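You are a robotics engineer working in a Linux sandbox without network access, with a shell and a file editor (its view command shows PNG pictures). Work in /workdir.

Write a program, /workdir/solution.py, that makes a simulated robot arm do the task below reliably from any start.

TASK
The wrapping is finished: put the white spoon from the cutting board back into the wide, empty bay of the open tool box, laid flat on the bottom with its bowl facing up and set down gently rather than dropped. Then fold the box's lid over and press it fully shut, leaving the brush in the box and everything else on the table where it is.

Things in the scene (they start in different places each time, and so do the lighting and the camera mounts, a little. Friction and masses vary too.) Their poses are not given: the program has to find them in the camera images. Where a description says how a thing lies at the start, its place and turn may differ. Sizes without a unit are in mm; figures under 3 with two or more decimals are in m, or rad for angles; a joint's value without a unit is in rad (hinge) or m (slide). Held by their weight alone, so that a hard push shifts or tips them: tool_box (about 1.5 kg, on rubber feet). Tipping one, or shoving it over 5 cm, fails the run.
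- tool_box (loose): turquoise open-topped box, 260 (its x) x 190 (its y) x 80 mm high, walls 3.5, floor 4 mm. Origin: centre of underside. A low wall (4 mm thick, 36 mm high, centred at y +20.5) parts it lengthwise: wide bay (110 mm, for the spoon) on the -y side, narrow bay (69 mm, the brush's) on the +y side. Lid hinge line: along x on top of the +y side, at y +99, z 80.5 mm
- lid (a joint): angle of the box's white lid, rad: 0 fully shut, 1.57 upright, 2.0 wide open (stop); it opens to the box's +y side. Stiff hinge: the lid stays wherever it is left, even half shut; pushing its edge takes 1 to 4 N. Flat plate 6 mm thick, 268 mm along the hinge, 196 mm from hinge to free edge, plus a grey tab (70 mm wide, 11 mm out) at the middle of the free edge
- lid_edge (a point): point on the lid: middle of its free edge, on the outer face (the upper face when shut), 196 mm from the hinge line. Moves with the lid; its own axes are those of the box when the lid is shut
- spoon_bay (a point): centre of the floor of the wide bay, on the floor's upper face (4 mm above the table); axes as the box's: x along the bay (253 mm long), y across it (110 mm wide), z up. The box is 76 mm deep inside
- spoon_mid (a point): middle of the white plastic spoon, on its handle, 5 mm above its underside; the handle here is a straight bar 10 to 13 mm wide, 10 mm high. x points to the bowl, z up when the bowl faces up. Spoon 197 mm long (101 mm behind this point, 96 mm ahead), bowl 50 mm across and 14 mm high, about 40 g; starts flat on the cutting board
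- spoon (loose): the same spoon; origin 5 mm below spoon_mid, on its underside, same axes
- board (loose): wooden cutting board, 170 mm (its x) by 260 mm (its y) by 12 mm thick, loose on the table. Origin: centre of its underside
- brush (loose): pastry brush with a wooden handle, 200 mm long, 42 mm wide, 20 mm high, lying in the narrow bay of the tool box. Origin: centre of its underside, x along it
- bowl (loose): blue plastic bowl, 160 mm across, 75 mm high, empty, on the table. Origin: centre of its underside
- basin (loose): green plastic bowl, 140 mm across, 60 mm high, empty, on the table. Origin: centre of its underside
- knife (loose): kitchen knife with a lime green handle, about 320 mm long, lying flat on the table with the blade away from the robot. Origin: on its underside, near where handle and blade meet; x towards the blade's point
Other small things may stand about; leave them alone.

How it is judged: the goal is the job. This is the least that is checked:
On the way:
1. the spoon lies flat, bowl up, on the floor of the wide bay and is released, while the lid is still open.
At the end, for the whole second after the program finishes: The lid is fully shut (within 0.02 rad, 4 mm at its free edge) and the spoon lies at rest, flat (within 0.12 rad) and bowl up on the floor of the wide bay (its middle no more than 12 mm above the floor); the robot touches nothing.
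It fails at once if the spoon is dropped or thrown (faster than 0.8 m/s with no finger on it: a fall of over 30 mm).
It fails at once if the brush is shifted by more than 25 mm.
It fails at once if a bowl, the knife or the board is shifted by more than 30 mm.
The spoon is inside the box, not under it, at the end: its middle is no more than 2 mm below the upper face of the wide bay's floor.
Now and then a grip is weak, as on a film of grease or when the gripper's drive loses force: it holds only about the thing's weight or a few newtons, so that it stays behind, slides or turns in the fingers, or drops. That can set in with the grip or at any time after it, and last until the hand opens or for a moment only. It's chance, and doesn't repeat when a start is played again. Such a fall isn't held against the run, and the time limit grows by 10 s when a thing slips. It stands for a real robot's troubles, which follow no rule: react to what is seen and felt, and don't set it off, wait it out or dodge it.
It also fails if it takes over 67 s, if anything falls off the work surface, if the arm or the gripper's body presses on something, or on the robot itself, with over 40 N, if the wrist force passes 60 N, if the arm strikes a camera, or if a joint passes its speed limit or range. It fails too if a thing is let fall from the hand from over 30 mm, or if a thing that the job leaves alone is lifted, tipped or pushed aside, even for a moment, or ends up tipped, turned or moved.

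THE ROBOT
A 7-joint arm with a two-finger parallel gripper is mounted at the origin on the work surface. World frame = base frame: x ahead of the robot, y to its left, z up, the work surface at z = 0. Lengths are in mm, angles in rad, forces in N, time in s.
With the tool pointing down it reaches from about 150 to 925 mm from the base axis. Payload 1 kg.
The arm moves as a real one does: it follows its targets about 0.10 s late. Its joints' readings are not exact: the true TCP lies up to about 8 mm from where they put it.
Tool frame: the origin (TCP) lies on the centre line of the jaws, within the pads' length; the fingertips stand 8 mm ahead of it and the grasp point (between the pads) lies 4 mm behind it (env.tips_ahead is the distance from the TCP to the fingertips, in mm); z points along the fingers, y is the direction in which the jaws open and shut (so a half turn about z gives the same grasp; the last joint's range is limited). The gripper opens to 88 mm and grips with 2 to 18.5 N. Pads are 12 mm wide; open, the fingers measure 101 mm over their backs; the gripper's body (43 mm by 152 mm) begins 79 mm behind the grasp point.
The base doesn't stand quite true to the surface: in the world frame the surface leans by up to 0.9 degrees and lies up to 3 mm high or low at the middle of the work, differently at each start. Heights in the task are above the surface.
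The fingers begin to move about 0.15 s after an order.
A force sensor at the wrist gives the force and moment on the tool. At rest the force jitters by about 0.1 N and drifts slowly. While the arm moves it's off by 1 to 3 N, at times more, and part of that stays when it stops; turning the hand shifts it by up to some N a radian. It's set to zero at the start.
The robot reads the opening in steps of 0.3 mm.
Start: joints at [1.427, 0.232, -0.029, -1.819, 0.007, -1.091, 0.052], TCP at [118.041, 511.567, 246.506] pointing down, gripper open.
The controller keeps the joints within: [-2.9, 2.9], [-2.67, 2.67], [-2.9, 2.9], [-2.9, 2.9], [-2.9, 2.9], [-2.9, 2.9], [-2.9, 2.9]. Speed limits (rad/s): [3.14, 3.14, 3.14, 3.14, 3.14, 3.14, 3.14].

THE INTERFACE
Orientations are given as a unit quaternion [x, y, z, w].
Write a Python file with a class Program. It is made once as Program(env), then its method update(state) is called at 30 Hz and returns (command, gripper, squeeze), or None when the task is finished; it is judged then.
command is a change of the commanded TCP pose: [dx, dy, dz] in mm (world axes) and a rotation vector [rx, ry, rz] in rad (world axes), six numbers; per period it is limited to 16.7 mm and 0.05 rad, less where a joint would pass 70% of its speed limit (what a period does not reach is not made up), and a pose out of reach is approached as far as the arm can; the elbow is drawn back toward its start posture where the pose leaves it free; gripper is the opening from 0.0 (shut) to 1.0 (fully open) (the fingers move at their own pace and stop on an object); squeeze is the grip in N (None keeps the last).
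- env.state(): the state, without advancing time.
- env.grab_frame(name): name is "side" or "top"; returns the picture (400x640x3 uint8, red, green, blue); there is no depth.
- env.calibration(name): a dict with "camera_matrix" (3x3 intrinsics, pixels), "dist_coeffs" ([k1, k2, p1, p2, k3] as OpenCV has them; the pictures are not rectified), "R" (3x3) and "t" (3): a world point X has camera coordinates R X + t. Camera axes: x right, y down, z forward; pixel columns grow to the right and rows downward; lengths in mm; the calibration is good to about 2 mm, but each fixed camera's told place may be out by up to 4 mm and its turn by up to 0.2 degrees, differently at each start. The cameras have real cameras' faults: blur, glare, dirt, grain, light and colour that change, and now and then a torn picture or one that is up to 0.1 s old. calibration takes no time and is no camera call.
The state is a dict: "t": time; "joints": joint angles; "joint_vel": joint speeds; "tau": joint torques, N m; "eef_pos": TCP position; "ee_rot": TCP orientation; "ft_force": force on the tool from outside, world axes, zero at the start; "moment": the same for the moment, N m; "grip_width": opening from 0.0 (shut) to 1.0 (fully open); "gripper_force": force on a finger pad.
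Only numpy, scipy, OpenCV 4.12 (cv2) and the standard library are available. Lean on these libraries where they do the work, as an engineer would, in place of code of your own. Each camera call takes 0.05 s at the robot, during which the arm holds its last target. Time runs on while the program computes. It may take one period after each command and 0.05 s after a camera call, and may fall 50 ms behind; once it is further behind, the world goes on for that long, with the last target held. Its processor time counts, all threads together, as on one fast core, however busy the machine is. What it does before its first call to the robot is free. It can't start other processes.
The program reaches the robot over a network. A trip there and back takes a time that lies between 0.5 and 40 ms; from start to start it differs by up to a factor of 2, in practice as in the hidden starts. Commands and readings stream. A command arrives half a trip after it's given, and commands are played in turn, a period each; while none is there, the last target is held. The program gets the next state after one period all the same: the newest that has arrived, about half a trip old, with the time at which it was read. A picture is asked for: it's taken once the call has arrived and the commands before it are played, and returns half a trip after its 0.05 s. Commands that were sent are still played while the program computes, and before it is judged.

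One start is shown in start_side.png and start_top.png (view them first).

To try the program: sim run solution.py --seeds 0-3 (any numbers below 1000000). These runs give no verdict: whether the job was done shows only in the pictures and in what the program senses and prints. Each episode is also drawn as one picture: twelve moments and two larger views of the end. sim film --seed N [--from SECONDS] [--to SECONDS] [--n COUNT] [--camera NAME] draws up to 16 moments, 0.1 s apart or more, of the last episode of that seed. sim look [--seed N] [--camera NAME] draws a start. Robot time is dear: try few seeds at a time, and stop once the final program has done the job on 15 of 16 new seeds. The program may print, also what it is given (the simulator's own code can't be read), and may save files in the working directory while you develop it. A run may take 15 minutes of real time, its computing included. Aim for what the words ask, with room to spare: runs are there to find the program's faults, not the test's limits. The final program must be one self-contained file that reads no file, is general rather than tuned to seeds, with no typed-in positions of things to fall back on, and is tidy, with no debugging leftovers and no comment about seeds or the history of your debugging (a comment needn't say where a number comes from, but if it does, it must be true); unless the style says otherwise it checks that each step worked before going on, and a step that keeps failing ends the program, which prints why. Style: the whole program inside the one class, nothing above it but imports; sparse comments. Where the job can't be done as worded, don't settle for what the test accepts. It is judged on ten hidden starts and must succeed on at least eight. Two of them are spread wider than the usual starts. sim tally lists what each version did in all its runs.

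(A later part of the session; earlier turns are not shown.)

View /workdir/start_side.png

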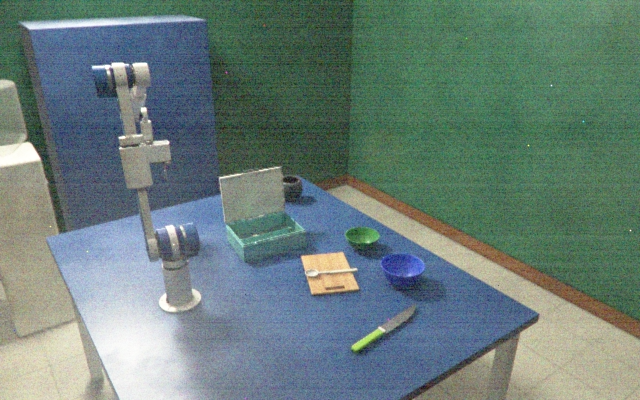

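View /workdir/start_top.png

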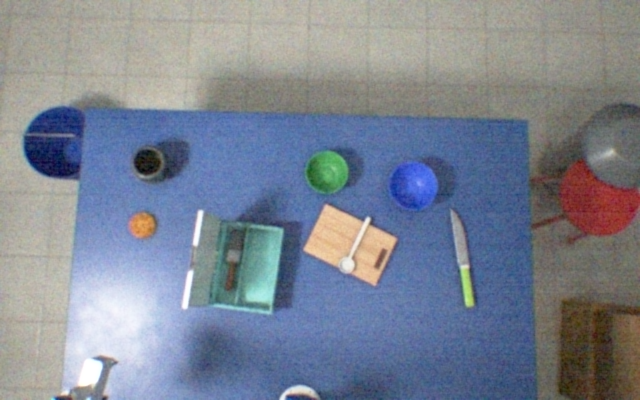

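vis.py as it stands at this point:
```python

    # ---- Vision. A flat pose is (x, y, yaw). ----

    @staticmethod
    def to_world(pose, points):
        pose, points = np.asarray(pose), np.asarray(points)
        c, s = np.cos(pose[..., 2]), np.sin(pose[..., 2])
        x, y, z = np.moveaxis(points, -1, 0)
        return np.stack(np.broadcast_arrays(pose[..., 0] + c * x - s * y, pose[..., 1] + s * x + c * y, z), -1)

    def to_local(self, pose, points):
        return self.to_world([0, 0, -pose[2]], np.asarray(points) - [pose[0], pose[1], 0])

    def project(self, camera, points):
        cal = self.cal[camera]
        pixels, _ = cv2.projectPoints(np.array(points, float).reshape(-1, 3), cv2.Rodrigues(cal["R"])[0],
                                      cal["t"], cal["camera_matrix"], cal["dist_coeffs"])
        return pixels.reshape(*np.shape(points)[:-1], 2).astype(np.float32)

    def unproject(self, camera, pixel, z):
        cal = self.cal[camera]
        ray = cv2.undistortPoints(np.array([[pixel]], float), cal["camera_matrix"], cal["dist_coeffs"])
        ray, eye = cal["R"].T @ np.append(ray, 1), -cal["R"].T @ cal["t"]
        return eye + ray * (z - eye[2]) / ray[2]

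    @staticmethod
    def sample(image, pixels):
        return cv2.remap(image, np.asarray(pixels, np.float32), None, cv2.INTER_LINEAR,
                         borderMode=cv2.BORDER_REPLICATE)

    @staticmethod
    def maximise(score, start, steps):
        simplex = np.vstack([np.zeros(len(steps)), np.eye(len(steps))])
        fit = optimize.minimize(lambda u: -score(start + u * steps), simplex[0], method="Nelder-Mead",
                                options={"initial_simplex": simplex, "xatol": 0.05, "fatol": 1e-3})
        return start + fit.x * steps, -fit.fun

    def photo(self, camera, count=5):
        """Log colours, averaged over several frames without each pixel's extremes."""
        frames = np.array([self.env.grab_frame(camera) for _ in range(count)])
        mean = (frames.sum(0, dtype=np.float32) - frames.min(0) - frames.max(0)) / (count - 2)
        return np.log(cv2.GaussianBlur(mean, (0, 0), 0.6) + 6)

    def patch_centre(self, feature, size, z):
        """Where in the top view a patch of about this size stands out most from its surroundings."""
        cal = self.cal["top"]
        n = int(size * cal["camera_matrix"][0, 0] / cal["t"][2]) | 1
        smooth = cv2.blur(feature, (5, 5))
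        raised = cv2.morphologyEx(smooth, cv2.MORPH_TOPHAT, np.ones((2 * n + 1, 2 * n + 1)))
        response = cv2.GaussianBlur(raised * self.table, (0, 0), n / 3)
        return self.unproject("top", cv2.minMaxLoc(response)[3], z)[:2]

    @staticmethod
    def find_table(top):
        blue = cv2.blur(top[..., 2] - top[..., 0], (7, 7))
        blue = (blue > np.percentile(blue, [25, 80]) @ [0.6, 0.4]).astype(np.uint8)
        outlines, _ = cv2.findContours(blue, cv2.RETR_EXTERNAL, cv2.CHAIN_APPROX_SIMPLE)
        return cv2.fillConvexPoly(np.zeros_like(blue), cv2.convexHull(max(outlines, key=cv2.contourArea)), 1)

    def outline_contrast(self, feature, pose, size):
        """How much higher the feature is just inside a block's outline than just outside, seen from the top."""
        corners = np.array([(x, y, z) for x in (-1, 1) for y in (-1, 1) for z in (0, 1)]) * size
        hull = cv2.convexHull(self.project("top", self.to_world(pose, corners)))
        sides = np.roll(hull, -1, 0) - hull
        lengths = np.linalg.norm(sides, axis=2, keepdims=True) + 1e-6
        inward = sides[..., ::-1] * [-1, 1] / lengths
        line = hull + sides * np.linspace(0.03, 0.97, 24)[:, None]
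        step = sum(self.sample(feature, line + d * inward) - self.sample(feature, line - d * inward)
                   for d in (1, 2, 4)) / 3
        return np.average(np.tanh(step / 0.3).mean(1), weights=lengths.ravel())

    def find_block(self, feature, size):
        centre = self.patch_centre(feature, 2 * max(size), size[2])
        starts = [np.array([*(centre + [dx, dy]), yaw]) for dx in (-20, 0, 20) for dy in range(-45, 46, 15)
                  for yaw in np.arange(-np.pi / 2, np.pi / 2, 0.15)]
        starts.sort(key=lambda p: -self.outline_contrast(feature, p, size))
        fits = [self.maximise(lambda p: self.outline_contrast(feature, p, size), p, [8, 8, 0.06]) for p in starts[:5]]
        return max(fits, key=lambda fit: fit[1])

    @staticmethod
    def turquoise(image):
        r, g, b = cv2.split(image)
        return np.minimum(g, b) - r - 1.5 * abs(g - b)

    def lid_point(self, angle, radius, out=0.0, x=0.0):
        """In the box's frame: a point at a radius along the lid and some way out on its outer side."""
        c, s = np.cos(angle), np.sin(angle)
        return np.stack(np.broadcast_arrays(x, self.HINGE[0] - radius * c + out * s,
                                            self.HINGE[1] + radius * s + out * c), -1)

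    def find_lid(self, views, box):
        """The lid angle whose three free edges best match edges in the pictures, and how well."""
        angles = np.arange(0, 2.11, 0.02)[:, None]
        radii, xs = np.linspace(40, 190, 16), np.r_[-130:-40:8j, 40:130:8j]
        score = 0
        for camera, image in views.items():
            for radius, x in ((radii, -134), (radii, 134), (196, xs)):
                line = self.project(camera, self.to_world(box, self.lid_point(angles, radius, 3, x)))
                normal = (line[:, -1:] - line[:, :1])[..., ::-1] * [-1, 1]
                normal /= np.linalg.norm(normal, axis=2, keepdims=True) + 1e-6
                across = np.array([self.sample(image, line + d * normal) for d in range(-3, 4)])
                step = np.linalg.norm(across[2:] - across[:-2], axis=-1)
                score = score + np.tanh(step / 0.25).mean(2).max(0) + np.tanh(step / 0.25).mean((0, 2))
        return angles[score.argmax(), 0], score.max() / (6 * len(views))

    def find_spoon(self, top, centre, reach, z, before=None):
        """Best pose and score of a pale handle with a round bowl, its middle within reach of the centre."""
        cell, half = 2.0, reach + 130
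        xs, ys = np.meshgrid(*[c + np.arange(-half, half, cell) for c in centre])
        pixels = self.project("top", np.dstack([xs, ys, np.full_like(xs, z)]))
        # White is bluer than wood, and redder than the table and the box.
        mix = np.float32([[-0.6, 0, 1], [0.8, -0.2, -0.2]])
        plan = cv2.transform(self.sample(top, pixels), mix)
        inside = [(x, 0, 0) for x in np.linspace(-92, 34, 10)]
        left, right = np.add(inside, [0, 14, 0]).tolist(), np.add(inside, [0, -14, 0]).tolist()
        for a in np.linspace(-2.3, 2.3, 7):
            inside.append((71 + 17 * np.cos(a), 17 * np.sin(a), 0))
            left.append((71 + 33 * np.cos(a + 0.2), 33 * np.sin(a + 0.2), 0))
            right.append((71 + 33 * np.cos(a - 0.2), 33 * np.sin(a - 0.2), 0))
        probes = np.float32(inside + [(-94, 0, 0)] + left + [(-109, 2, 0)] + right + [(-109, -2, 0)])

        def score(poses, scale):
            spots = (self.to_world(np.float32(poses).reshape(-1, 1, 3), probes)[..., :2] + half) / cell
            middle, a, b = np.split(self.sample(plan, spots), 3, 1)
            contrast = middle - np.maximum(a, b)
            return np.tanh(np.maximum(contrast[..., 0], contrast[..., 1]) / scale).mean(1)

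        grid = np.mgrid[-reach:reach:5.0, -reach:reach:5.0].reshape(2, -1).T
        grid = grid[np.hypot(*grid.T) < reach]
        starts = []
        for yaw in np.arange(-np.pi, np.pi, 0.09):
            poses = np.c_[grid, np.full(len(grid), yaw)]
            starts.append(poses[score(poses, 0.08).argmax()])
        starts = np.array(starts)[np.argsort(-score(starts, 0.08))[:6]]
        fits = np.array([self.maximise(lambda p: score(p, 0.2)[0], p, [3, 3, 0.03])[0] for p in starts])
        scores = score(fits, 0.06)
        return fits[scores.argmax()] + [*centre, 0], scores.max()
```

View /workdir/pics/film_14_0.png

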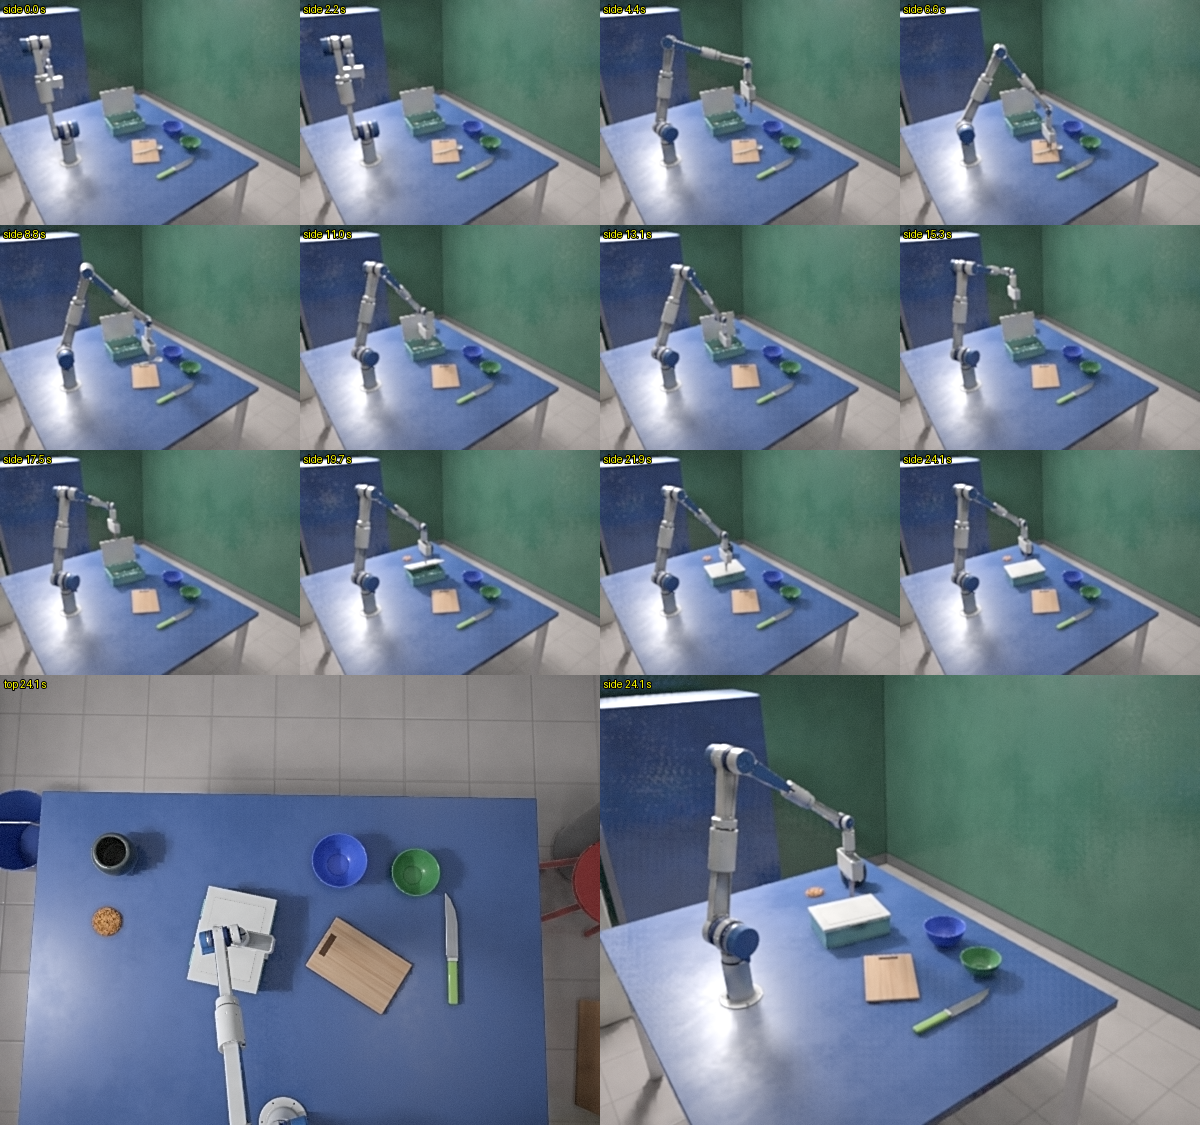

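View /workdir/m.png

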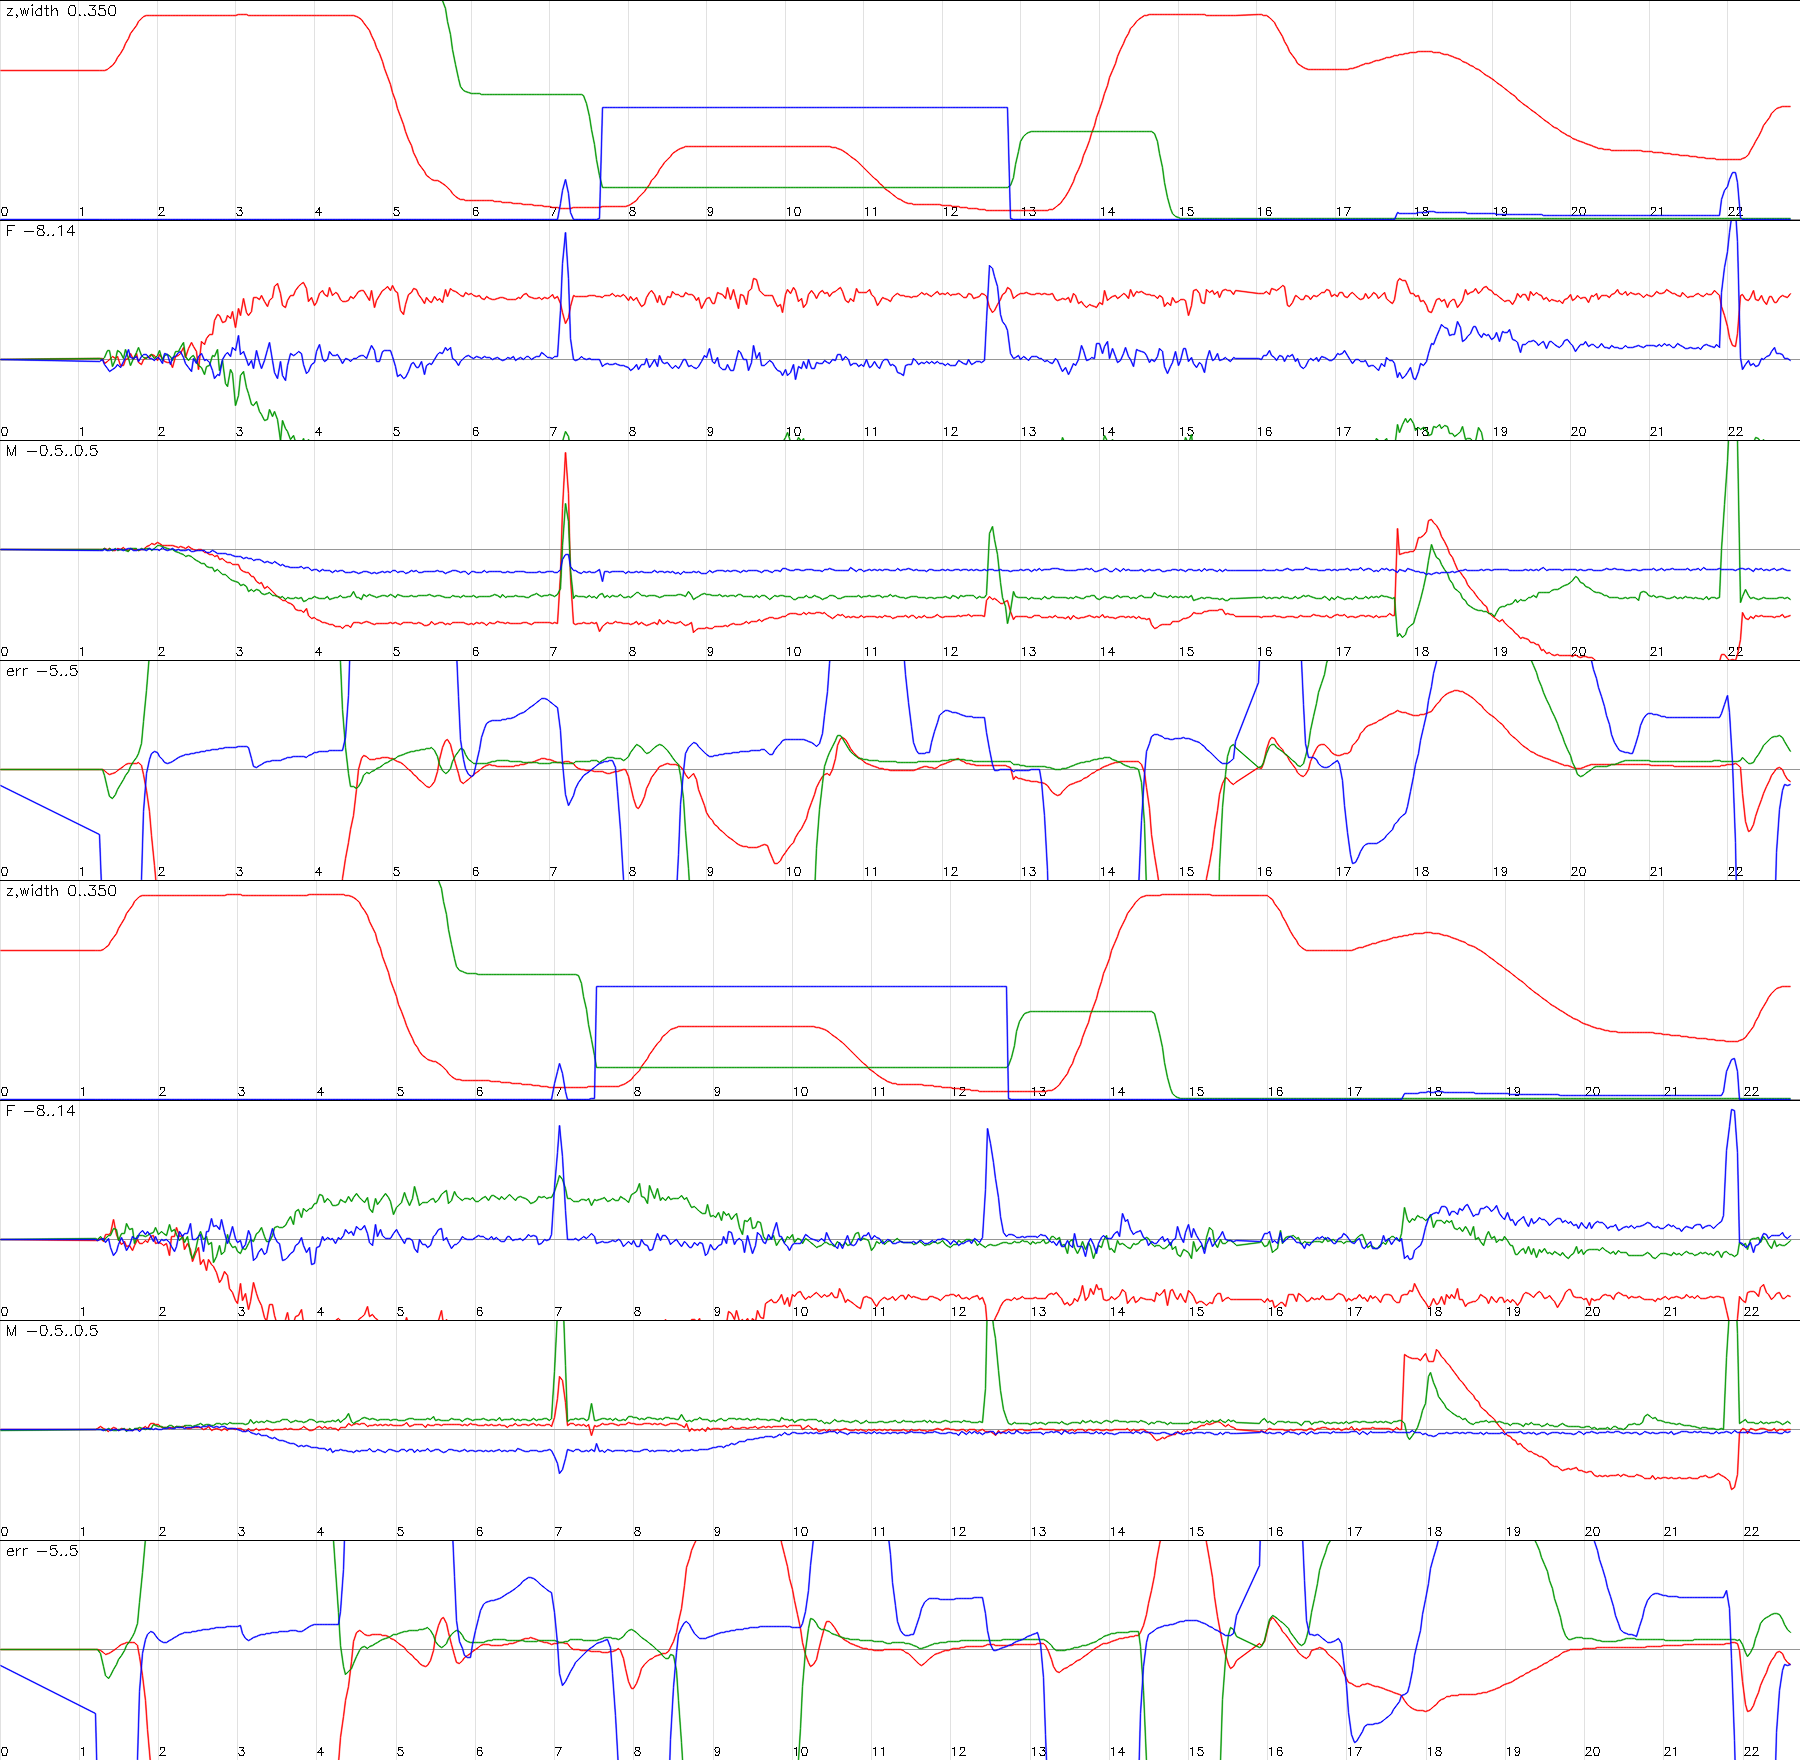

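```bash
cd /workdir; sim film --seed 0 --from 10.6 --to 13 --n 4 --camera top; sim film --seed 1 --from 7 --to 12.5 --n 4 --camera side; sim film --seed 1 --from 7 --to 16 --n 4 --camera top
python - <<'E'
import pickle,numpy as np
np.set_printoptions(precision=2, suppress=True, linewidth=150)
L=pickle.load(open('data/r_589348.pkl','rb'))['log']
for l in L[::45]: print(round(l['t'],1),l['joints'],l['eef_pos'],round(np.arctan2(l['eef_pos'][1],l['eef_pos'][0]),2))
E
```

```text
picture: /workdir/pics/part_0_0.png
picture: /workdir/pics/part_1_1.png
picture: /workdir/pics/part_2_1.png
0.0 [ 1.43  0.23 -0.03 -1.82  0.01 -1.09  0.05] [117.87 511.14 245.78] 1.34
2.7 [ 1.29 -0.04 -0.2  -1.91 -0.01 -1.26  0.28] [217.66 343.95 333.96] 1.01
4.2 [ 0.24  0.31 -0.61 -1.59  0.18 -1.3   0.38] [ 511.74 -159.35  334.15] -0.3
5.7 [-0.04  0.58 -0.28 -1.89  0.23 -0.71  0.35] [ 522.77 -169.12   48.62] -0.31
7.2 [-0.13  0.59 -0.16 -1.92  0.15 -0.65  0.43] [ 522.27 -169.23   26.02] -0.31
8.7 [-0.16  0.42 -0.12 -1.88  0.07 -0.84  0.5 ] [ 522.52 -167.12  124.28] -0.31
10.2 [ 0.27  0.25  0.14 -2.13 -0.05 -0.77  0.26] [433.75 144.12 124.01] 0.32
11.7 [ 0.35  0.43  0.05 -2.18 -0.04 -0.54  0.25] [433.34 144.27  30.27] 0.32
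13.2 [ 0.38  0.45  0.01 -2.17 -0.01 -0.52  0.22] [434.25 144.65  20.67] 0.32
14.7 [ 0.43  0.04 -0.   -1.83 -0.   -1.26  0.26] [430.45 162.24 334.06] 0.36
16.4 [ 0.74  0.25  0.12 -1.78 -0.03 -1.11  0.69] [390.03 386.89 250.63] 0.78
17.9 [ 0.69  0.16  0.   -1.84 -0.   -1.14  0.51] [406.93 295.17 272.84] 0.63
19.4 [ 0.48  0.21 -0.12 -2.04  0.03 -0.89  0.17] [435.04 138.44 173.65] 0.31
20.9 [ 0.43  0.3  -0.1  -2.11  0.04 -0.74  0.13] [437.6  125.32 112.64] 0.28
22.4 [ 0.42  0.19 -0.08 -2.04  0.02 -0.91  0.15] [437.3  126.52 184.19] 0.28
```

View /workdir/pics/part_0_0.png

View /workdir/pics/part_1_1.png

View /workdir/pics/part_2_1.png

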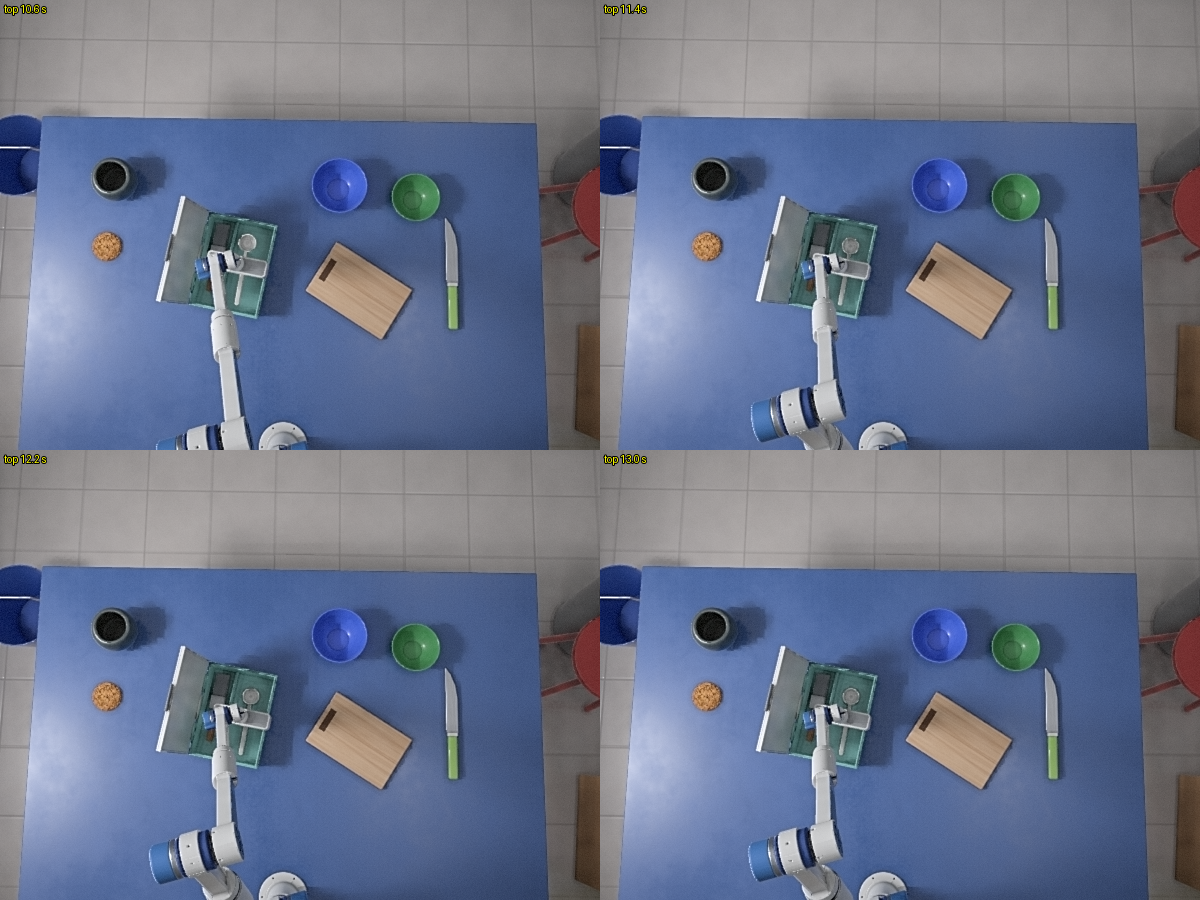

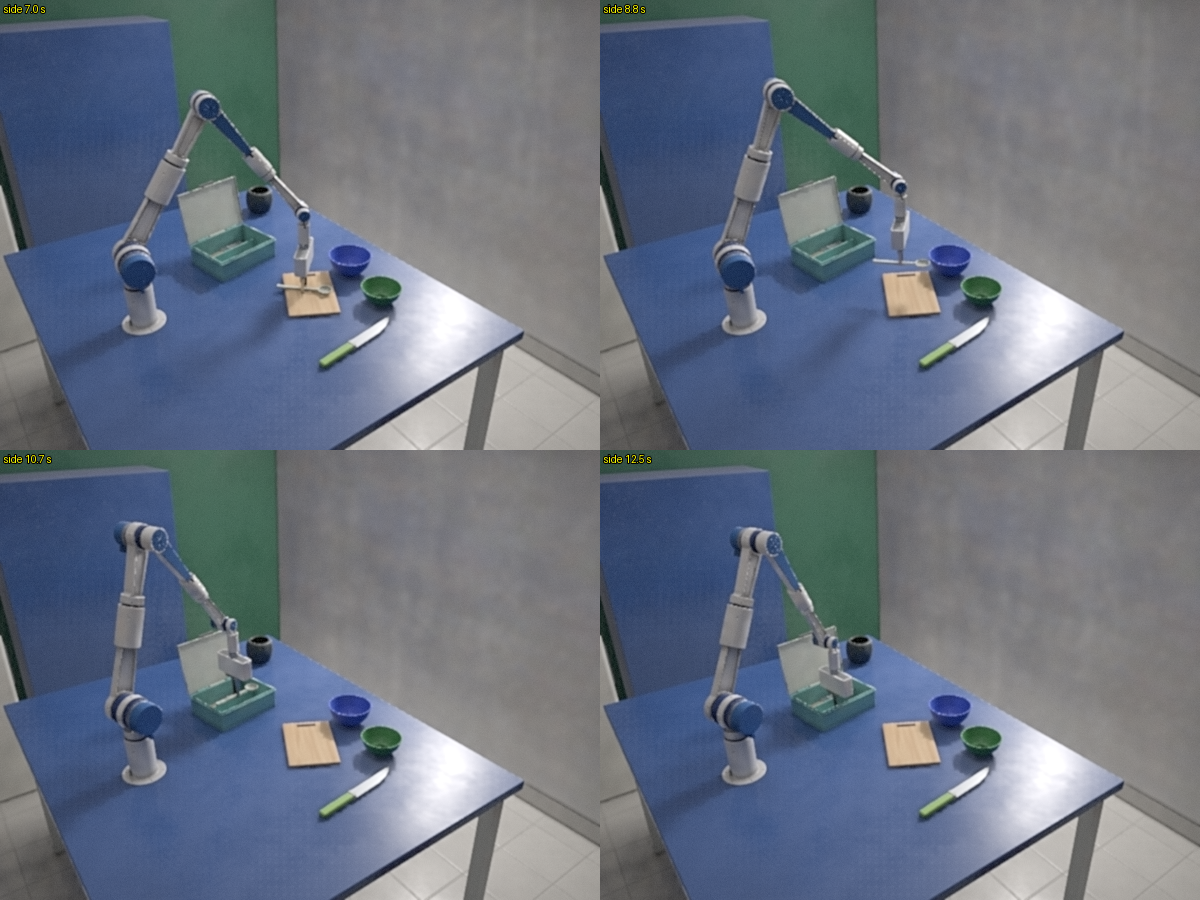

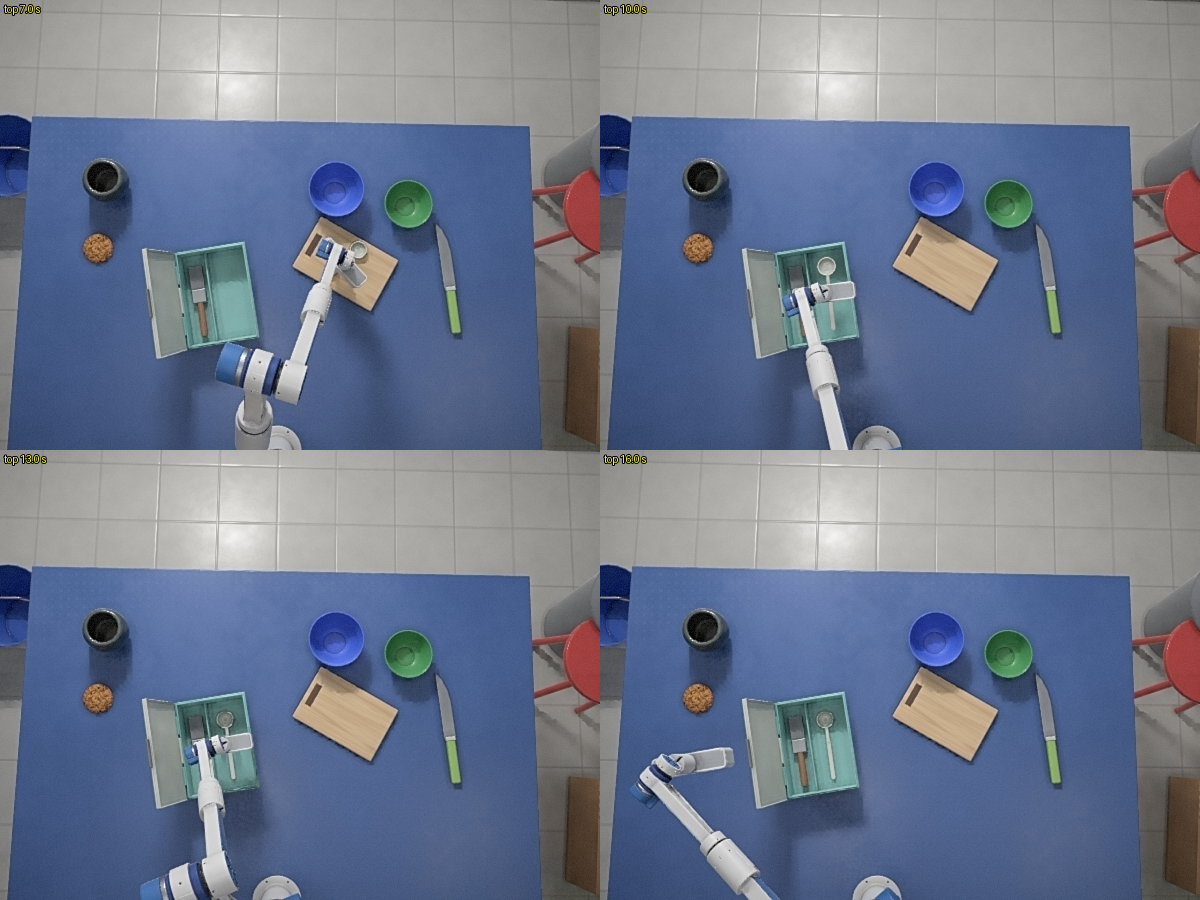

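```bash
cd /workdir; cat > kin.py <<'E'
import pickle,numpy as np,glob
from scipy.spatial.transform import Rotation as R
np.set_printoptions(precision=1, suppress=True, linewidth=150)
L=sum([pickle.load(open(f,'rb'))['log'][::5] for f in glob.glob('data/r_*')],[])
A=[];b=[]
for l in L:
    q=l['joints'];R2=R.from_euler('ZY',q[:2]);R4=R2*R.from_euler('ZY',[q[2],-q[3]]);E=R.from_quat(l['ee_rot']).as_matrix()
    A.append(np.c_[[0,0,1],R2.apply([0,0,1]),R4.apply([0,0,1]),E[:,:2]]);b.append(l['eef_pos'])
A=np.vstack(A);b=np.hstack(b);x=np.linalg.lstsq(A,b)[0];print(x,abs(A@x-b).max())
for z in (0,100,250,333): print(z,np.sqrt((x[1]+x[2])**2-(z-x[0])**2))
E
python kin.py
for s in $(seq 140 199); do sim look --seed $s --camera top >/dev/null; done
cat > off2.py <<'E'
exec(open('off.py').read().split('for k,d')[0])
import glob
for f in sorted(glob.glob('pics/look_*'),key=lambda f:int(f[10:-4]))[48:]: D.append({'cal':D[10]['cal'],'top':[cv2.imread(f)[:,:,::-1]]*5})
ns={};exec(open('head.py').read()+open('vis.py').read().replace('np.arange(0, 2.11','np.arange(1.4, 2.11'),ns)
for k,d in enumerate(D):
    p=Program(Env(d));top=p.photo('top');T=top@np.float32([-1,2,-1])
    b0,s0=p.find_block(p.turquoise(top),p.BOX);p.box,s=p.find_block(T,p.BOX)
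    o=ns['Program']();o.cal=p.cal
    print(k,p.box,np.r_[s,s0],(p.box-b0)[:2].round(),np.r_[p.strip(T,-55,20)-p.strip(T,55,20)],np.array(o.find_lid({'top':top},p.box)))
E
python off2.py
```

```text
[-47.  518.7 455.7   5.7  29.3] 57.144067893676095
0 973.3138071781435
100 963.2918951181197
250 928.0724848497704
333 897.2850654832296
0 [507.05 148.06  -0.19] [0.54 0.63] [ 0. -1.] [0.32] [1.8  0.55]
1 [426.76 178.89   0.18] [0.68 0.76] [-1. -1.] [0.39] [1.78 0.75]
2 [499.79 132.97  -0.17] [0.71 0.74] [0. 2.] [0.34] [1.7  0.68]
3 [541.02 161.87   0.03] [0.68 0.78] [-0. -0.] [0.36] [1.88 0.6 ]
4 [572.72 183.89  -0.17] [0.69 0.74] [0. 0.] [0.41] [1.9  0.68]
5 [522.45 231.74  -0.1 ] [0.65 0.75] [-1. -0.] [0.37] [1.64 0.66]
6 [490.79 223.9   -0.05] [0.69 0.77] [ 0. -1.] [0.41] [1.84 0.66]
7 [430.11 240.93  -0.11] [0.69 0.74] [-1.  1.] [0.38] [1.76 0.64]
8 [492.78 156.21   0.11] [0.73 0.79] [1. 3.] [0.4] [1.68 0.73]
9 [598.16 196.54   0.1 ] [0.54 0.59] [-1.  0.] [0.2] [1.66 0.39]
10 [544.33 161.78  -0.14] [0.68 0.79] [ 0. -1.] [0.41] [1.66 0.53]
11 [430.15 102.65  -0.2 ] [0.42 0.48] [-0.  2.] [0.21] [1.82 0.23]
12 [659.98  83.55  -0.23] [0.62 0.66] [1. 4.] [0.37] [1.82 0.69]
13 [589.6  184.54  -0.01] [0.62 0.71] [ 0. -2.] [0.36] [1.9  0.51]
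14 [475.64 276.87  -0.12] [0.55 0.63] [-0. -0.] [0.26] [1.8  0.63]
15 [486.81 241.73   0.12] [0.69 0.74] [-1.  1.] [0.37] [1.82 0.67]
16 [575.06 188.46  -0.21] [0.7  0.75] [-0. -1.] [0.42] [1.82 0.65]
17 [595.15 152.55  -0.01] [0.56 0.54] [-2.  2.] [0.3] [1.72 0.46]
18 [666.56  90.7   -0.07] [0.67 0.74] [-1.  1.] [0.33] [1.68 0.7 ]
19 [487.39 207.21   0.04] [0.68 0.74] [-1. -1.] [0.39] [1.66 0.64]
20 [557.12 259.78  -0.08] [0.59 0.57] [1. 1.] [0.34] [1.74 0.62]
21 [424.45 309.15  -0.09] [0.62 0.69] [-1. -1.] [0.34] [1.68 0.6 ]
22 [658.05 116.13  -0.04] [0.61 0.69] [-0.  0.] [0.32] [1.64 0.59]
23 [419.53 134.52   0.03] [0.69 0.69] [1. 3.] [0.33] [1.66 0.74]
24 [463.03  81.02  -0.19] [0.62 0.7 ] [0. 1.] [0.4] [1.7  0.72]
25 [607.44 250.38   0.02] [0.66 0.76] [0. 0.] [0.31] [1.64 0.65]
26 [547.08  48.48   0.05] [0.68 0.72] [-1.  4.] [0.42] [1.86 0.68]
27 [565.44  95.7    0.11] [0.52 0.55] [2. 1.] [0.31] [1.68 0.68]
28 [560.87 222.43   0.15] [0.32 0.37] [0. 0.] [0.06] [1.74 0.26]
29 [614.15  33.45  -0.09] [0.76 0.78] [-0.  4.] [0.38] [1.66 0.81]
30 [585.15 319.84  -0.17] [0.51 0.57] [0. 1.] [0.29] [1.62 0.37]
31 [593.61 217.2   -0.16] [0.61 0.65] [ 1. -0.] [0.15] [1.8  0.57]
32 [499.26 113.27   0.04] [0.63 0.57] [1. 5.] [0.36] [1.9  0.61]
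33 [561.95 215.33   0.02] [0.71 0.76] [-1.  0.] [0.4] [1.68 0.7 ]
34 [546.94 120.9   -0.14] [0.66 0.72] [0. 1.] [0.41] [1.88 0.62]
35 [477.72 202.99  -0.16] [0.7  0.67] [-4.  1.] [0.31] [1.86 0.6 ]
36 [617.67 248.96   0.07] [0.61 0.68] [ 0. -0.] [0.27] [1.66 0.66]
37 [580.79 226.44  -0.18] [0.41 0.29] [-49. -26.] [0.2] [1.7  0.51]
38 [545.44 124.51   0.16] [0.55 0.66] [ 0. -1.] [0.29] [1.8  0.45]
39 [428.45 187.86   0.14] [0.63 0.67] [-1. -0.] [0.37] [1.7  0.67]
40 [473.81  88.85  -0.05] [0.67 0.76] [ 0. -0.] [0.37] [1.76 0.64]
41 [626.75 217.91   0.1 ] [0.62 0.72] [ 1. -1.] [0.33] [1.88 0.63]
42 [491.26 155.23  -0.1 ] [0.63 0.72] [ 0. -0.] [0.32] [1.86 0.51]
43 [583.47 194.75  -0.15] [0.68 0.74] [0. 1.] [0.36] [1.8  0.68]
44 [419.23 151.14   0.15] [0.66 0.69] [-1. -0.] [0.21] [1.92 0.57]
45 [524.38 137.29   0.02] [0.7 0.8] [ 0. -1.] [0.44] [1.8 0.7]
46 [507.82 185.44   0.05] [0.54 0.55] [2. 1.] [0.35] [1.64 0.61]
47 [432.23 143.26   0.16] [0.65 0.73] [-0. -0.] [0.33] [1.88 0.64]
48 [556.37 223.    -0.07] [0.66 0.76] [ 1. -1.] [0.35] [1.56 0.58]
49 [561.37 252.81   0.03] [0.67 0.73] [ 1. -1.] [0.36] [1.52 0.66]
50 [503.22 168.31   0.12] [0.62 0.7 ] [-1.  1.] [0.38] [1.62 0.56]
51 [468.36 117.86  -0.2 ] [0.65 0.56] [-0.  6.] [0.38] [1.88 0.64]
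52 [615.12 190.04  -0.17] [0.69 0.7 ] [-0.  2.] [0.38] [1.56 0.58]
53 [491.82 110.81  -0.17] [0.66 0.72] [-0.  1.] [0.33] [1.78 0.58]
54 [439.04 283.75   0.13] [0.69 0.69] [-1.  1.] [0.35] [1.72 0.69]
55 [466.57 197.12   0.04] [0.64 0.73] [ 0. -1.] [0.32] [1.78 0.66]
56 [564.04  39.47  -0.17] [0.57 0.65] [0. 1.] [0.4] [1.76 0.54]
57 [560.73 260.74  -0.14] [0.55 0.52] [1. 1.] [0.3] [1.7  0.66]
58 [519.36  73.21  -0.09] [0.65 0.72] [0. 1.] [0.31] [1.64 0.7 ]
59 [637.53 127.14  -0.  ] [0.67 0.75] [0. 1.] [0.42] [1.72 0.7 ]
60 [667.48 154.01   0.01] [0.76 0.84] [-1. -1.] [0.42] [1.8  0.69]
61 [577.06  28.69   0.11] [0.64 0.71] [ 1. -0.] [0.4] [1.78 0.65]
62 [569.64 245.47  -0.09] [0.43 0.41] [1. 1.] [0.19] [1.6  0.37]
63 [532.86  80.66   0.04] [0.53 0.56] [-2.  2.] [0.38] [1.72 0.64]
64 [491.68 155.46  -0.03] [0.62 0.66] [-1.  2.] [0.4] [1.68 0.62]
65 [573.82 105.35   0.08] [0.57 0.61] [1. 1.] [0.29] [1.88 0.6 ]
66 [509.74 254.64  -0.17] [0.66 0.76] [ 0. -1.] [0.4] [1.92 0.47]
67 [501.97 109.06   0.01] [0.67 0.75] [-1.  0.] [0.42] [1.72 0.7 ]
68 [465.22  16.17  -0.22] [0.47 0.56] [-0. -0.] [0.2] [1.68 0.68]
69 [510.6  215.89  -0.12] [0.64 0.63] [-5.  2.] [0.34] [1.88 0.62]
70 [613.3  231.6   -0.01] [0.45 0.45] [3. 2.] [0.23] [1.62 0.47]
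71 [453.08 124.12  -0.1 ] [0.65 0.72] [1. 0.] [0.37] [1.66 0.68]
72 [638.51 248.14   0.02] [0.69 0.74] [-0.  2.] [0.36] [1.74 0.75]
73 [449.25 228.97  -0.13] [0.64 0.73] [ 1. -0.] [0.36] [1.74 0.65]
74 [520.02  67.09   0.13] [0.6  0.62] [-1.  5.] [0.43] [1.82 0.56]
75 [483.65 177.81   0.1 ] [0.69 0.77] [-0. -0.] [0.38] [1.74 0.59]
76 [469.41 281.78  -0.15] [0.61 0.68] [0. 0.] [0.33] [1.62 0.68]
77 [513.89 212.44   0.14] [0.51 0.48] [2. 3.] [0.35] [1.92 0.51]
78 [483.62 138.56  -0.11] [0.75 0.78] [-1. -0.] [0.36] [1.7  0.72]
79 [483.92  80.36  -0.15] [0.59 0.55] [-1.  7.] [0.42] [1.9  0.49]
80 [641.59 245.06   0.07] [0.44 0.42] [0. 5.] [0.05] [1.64 0.56]
81 [529.42 138.48   0.07] [0.66 0.74] [-0.  0.] [0.42] [1.8  0.68]
82 [473.08 207.89   0.14] [0.52 0.58] [0. 1.] [0.28] [1.82 0.59]
83 [595.71 216.98  -0.1 ] [0.52 0.53] [0. 2.] [0.32] [1.88 0.55]
84 [579.85 299.36  -0.1 ] [0.74 0.82] [ 1. -1.] [0.43] [1.64 0.74]
85 [440.32 232.94  -0.01] [0.67 0.76] [-1. -2.] [0.33] [1.9  0.65]
86 [641.48 135.64  -0.07] [0.69 0.79] [-0. -2.] [0.43] [1.88 0.64]
87 [603.81 162.82  -0.21] [0.61 0.5 ] [-1.  6.] [0.37] [1.6  0.62]
88 [653.54 178.93   0.1 ] [0.61 0.71] [-0. -1.] [0.38] [1.68 0.7 ]
89 [562.21  56.35  -0.03] [0.48 0.5 ] [2. 2.] [0.32] [1.64 0.63]
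90 [650.12 120.19   0.08] [0.61 0.7 ] [-0. -1.] [0.37] [1.64 0.73]
91 [465.43 271.43  -0.2 ] [0.61 0.68] [-1. -0.] [0.36] [1.74 0.53]
92 [560.8   89.21  -0.12] [0.61 0.68] [0. 1.] [0.33] [1.88 0.63]
93 [516.26  71.09  -0.02] [0.65 0.74] [-1. -0.] [0.4] [1.74 0.7 ]
94 [485.55 268.19  -0.14] [0.58 0.59] [-0. -0.] [0.33] [1.72 0.65]
95 [627.34 217.04  -0.19] [0.67 0.7 ] [-1.  1.] [0.34] [1.7  0.68]
96 [639.28 274.71   0.07] [0.7  0.78] [ 1. -1.] [0.4] [1.68 0.72]
97 [577.18 290.61  -0.09] [0.37 0.43] [1. 0.] [0.18] [1.82 0.45]
98 [560.02 292.08   0.04] [0.62 0.7 ] [ 0. -1.] [0.28] [1.64 0.67]
99 [548.05 124.23  -0.12] [0.58 0.66] [ 0. -0.] [0.3] [1.76 0.63]
100 [586.25 197.2    0.  ] [0.73 0.8 ] [0. 0.] [0.47] [1.8  0.76]
101 [630.33 237.05   0.08] [0.71 0.8 ] [-1. -1.] [0.39] [1.6  0.66]
102 [568.34 235.4    0.04] [0.67 0.77] [-1. -1.] [0.39] [1.82 0.77]
103 [461.23 180.72  -0.06] [0.58 0.63] [1. 2.] [0.31] [1.66 0.65]
104 [637.02 120.72  -0.21] [0.61 0.39] [-50. -17.] [0.35] [1.62 0.64]
105 [557.51 250.8   -0.15] [0.52 0.6 ] [0. 0.] [0.31] [1.68 0.56]
106 [560.33 290.04   0.  ] [0.46 0.32] [ -8. 502.] [0.27] [1.8  0.46]
107 [454.87 156.1   -0.11] [0.62 0.7 ] [-0. -0.] [0.4] [1.72 0.63]
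108 [497.73 258.42   0.15] [0.7  0.78] [-0. -1.] [0.4] [1.64 0.72]
109 [686.6   83.83  -0.03] [0.58 0.68] [ 1. -0.] [0.26] [1.62 0.72]
110 [464.89 270.57   0.01] [0.43 0.52] [-0. -0.] [0.2] [1.68 0.53]
111 [457.01  96.12  -0.15] [0.67 0.73] [0. 2.] [0.31] [1.7  0.66]
```

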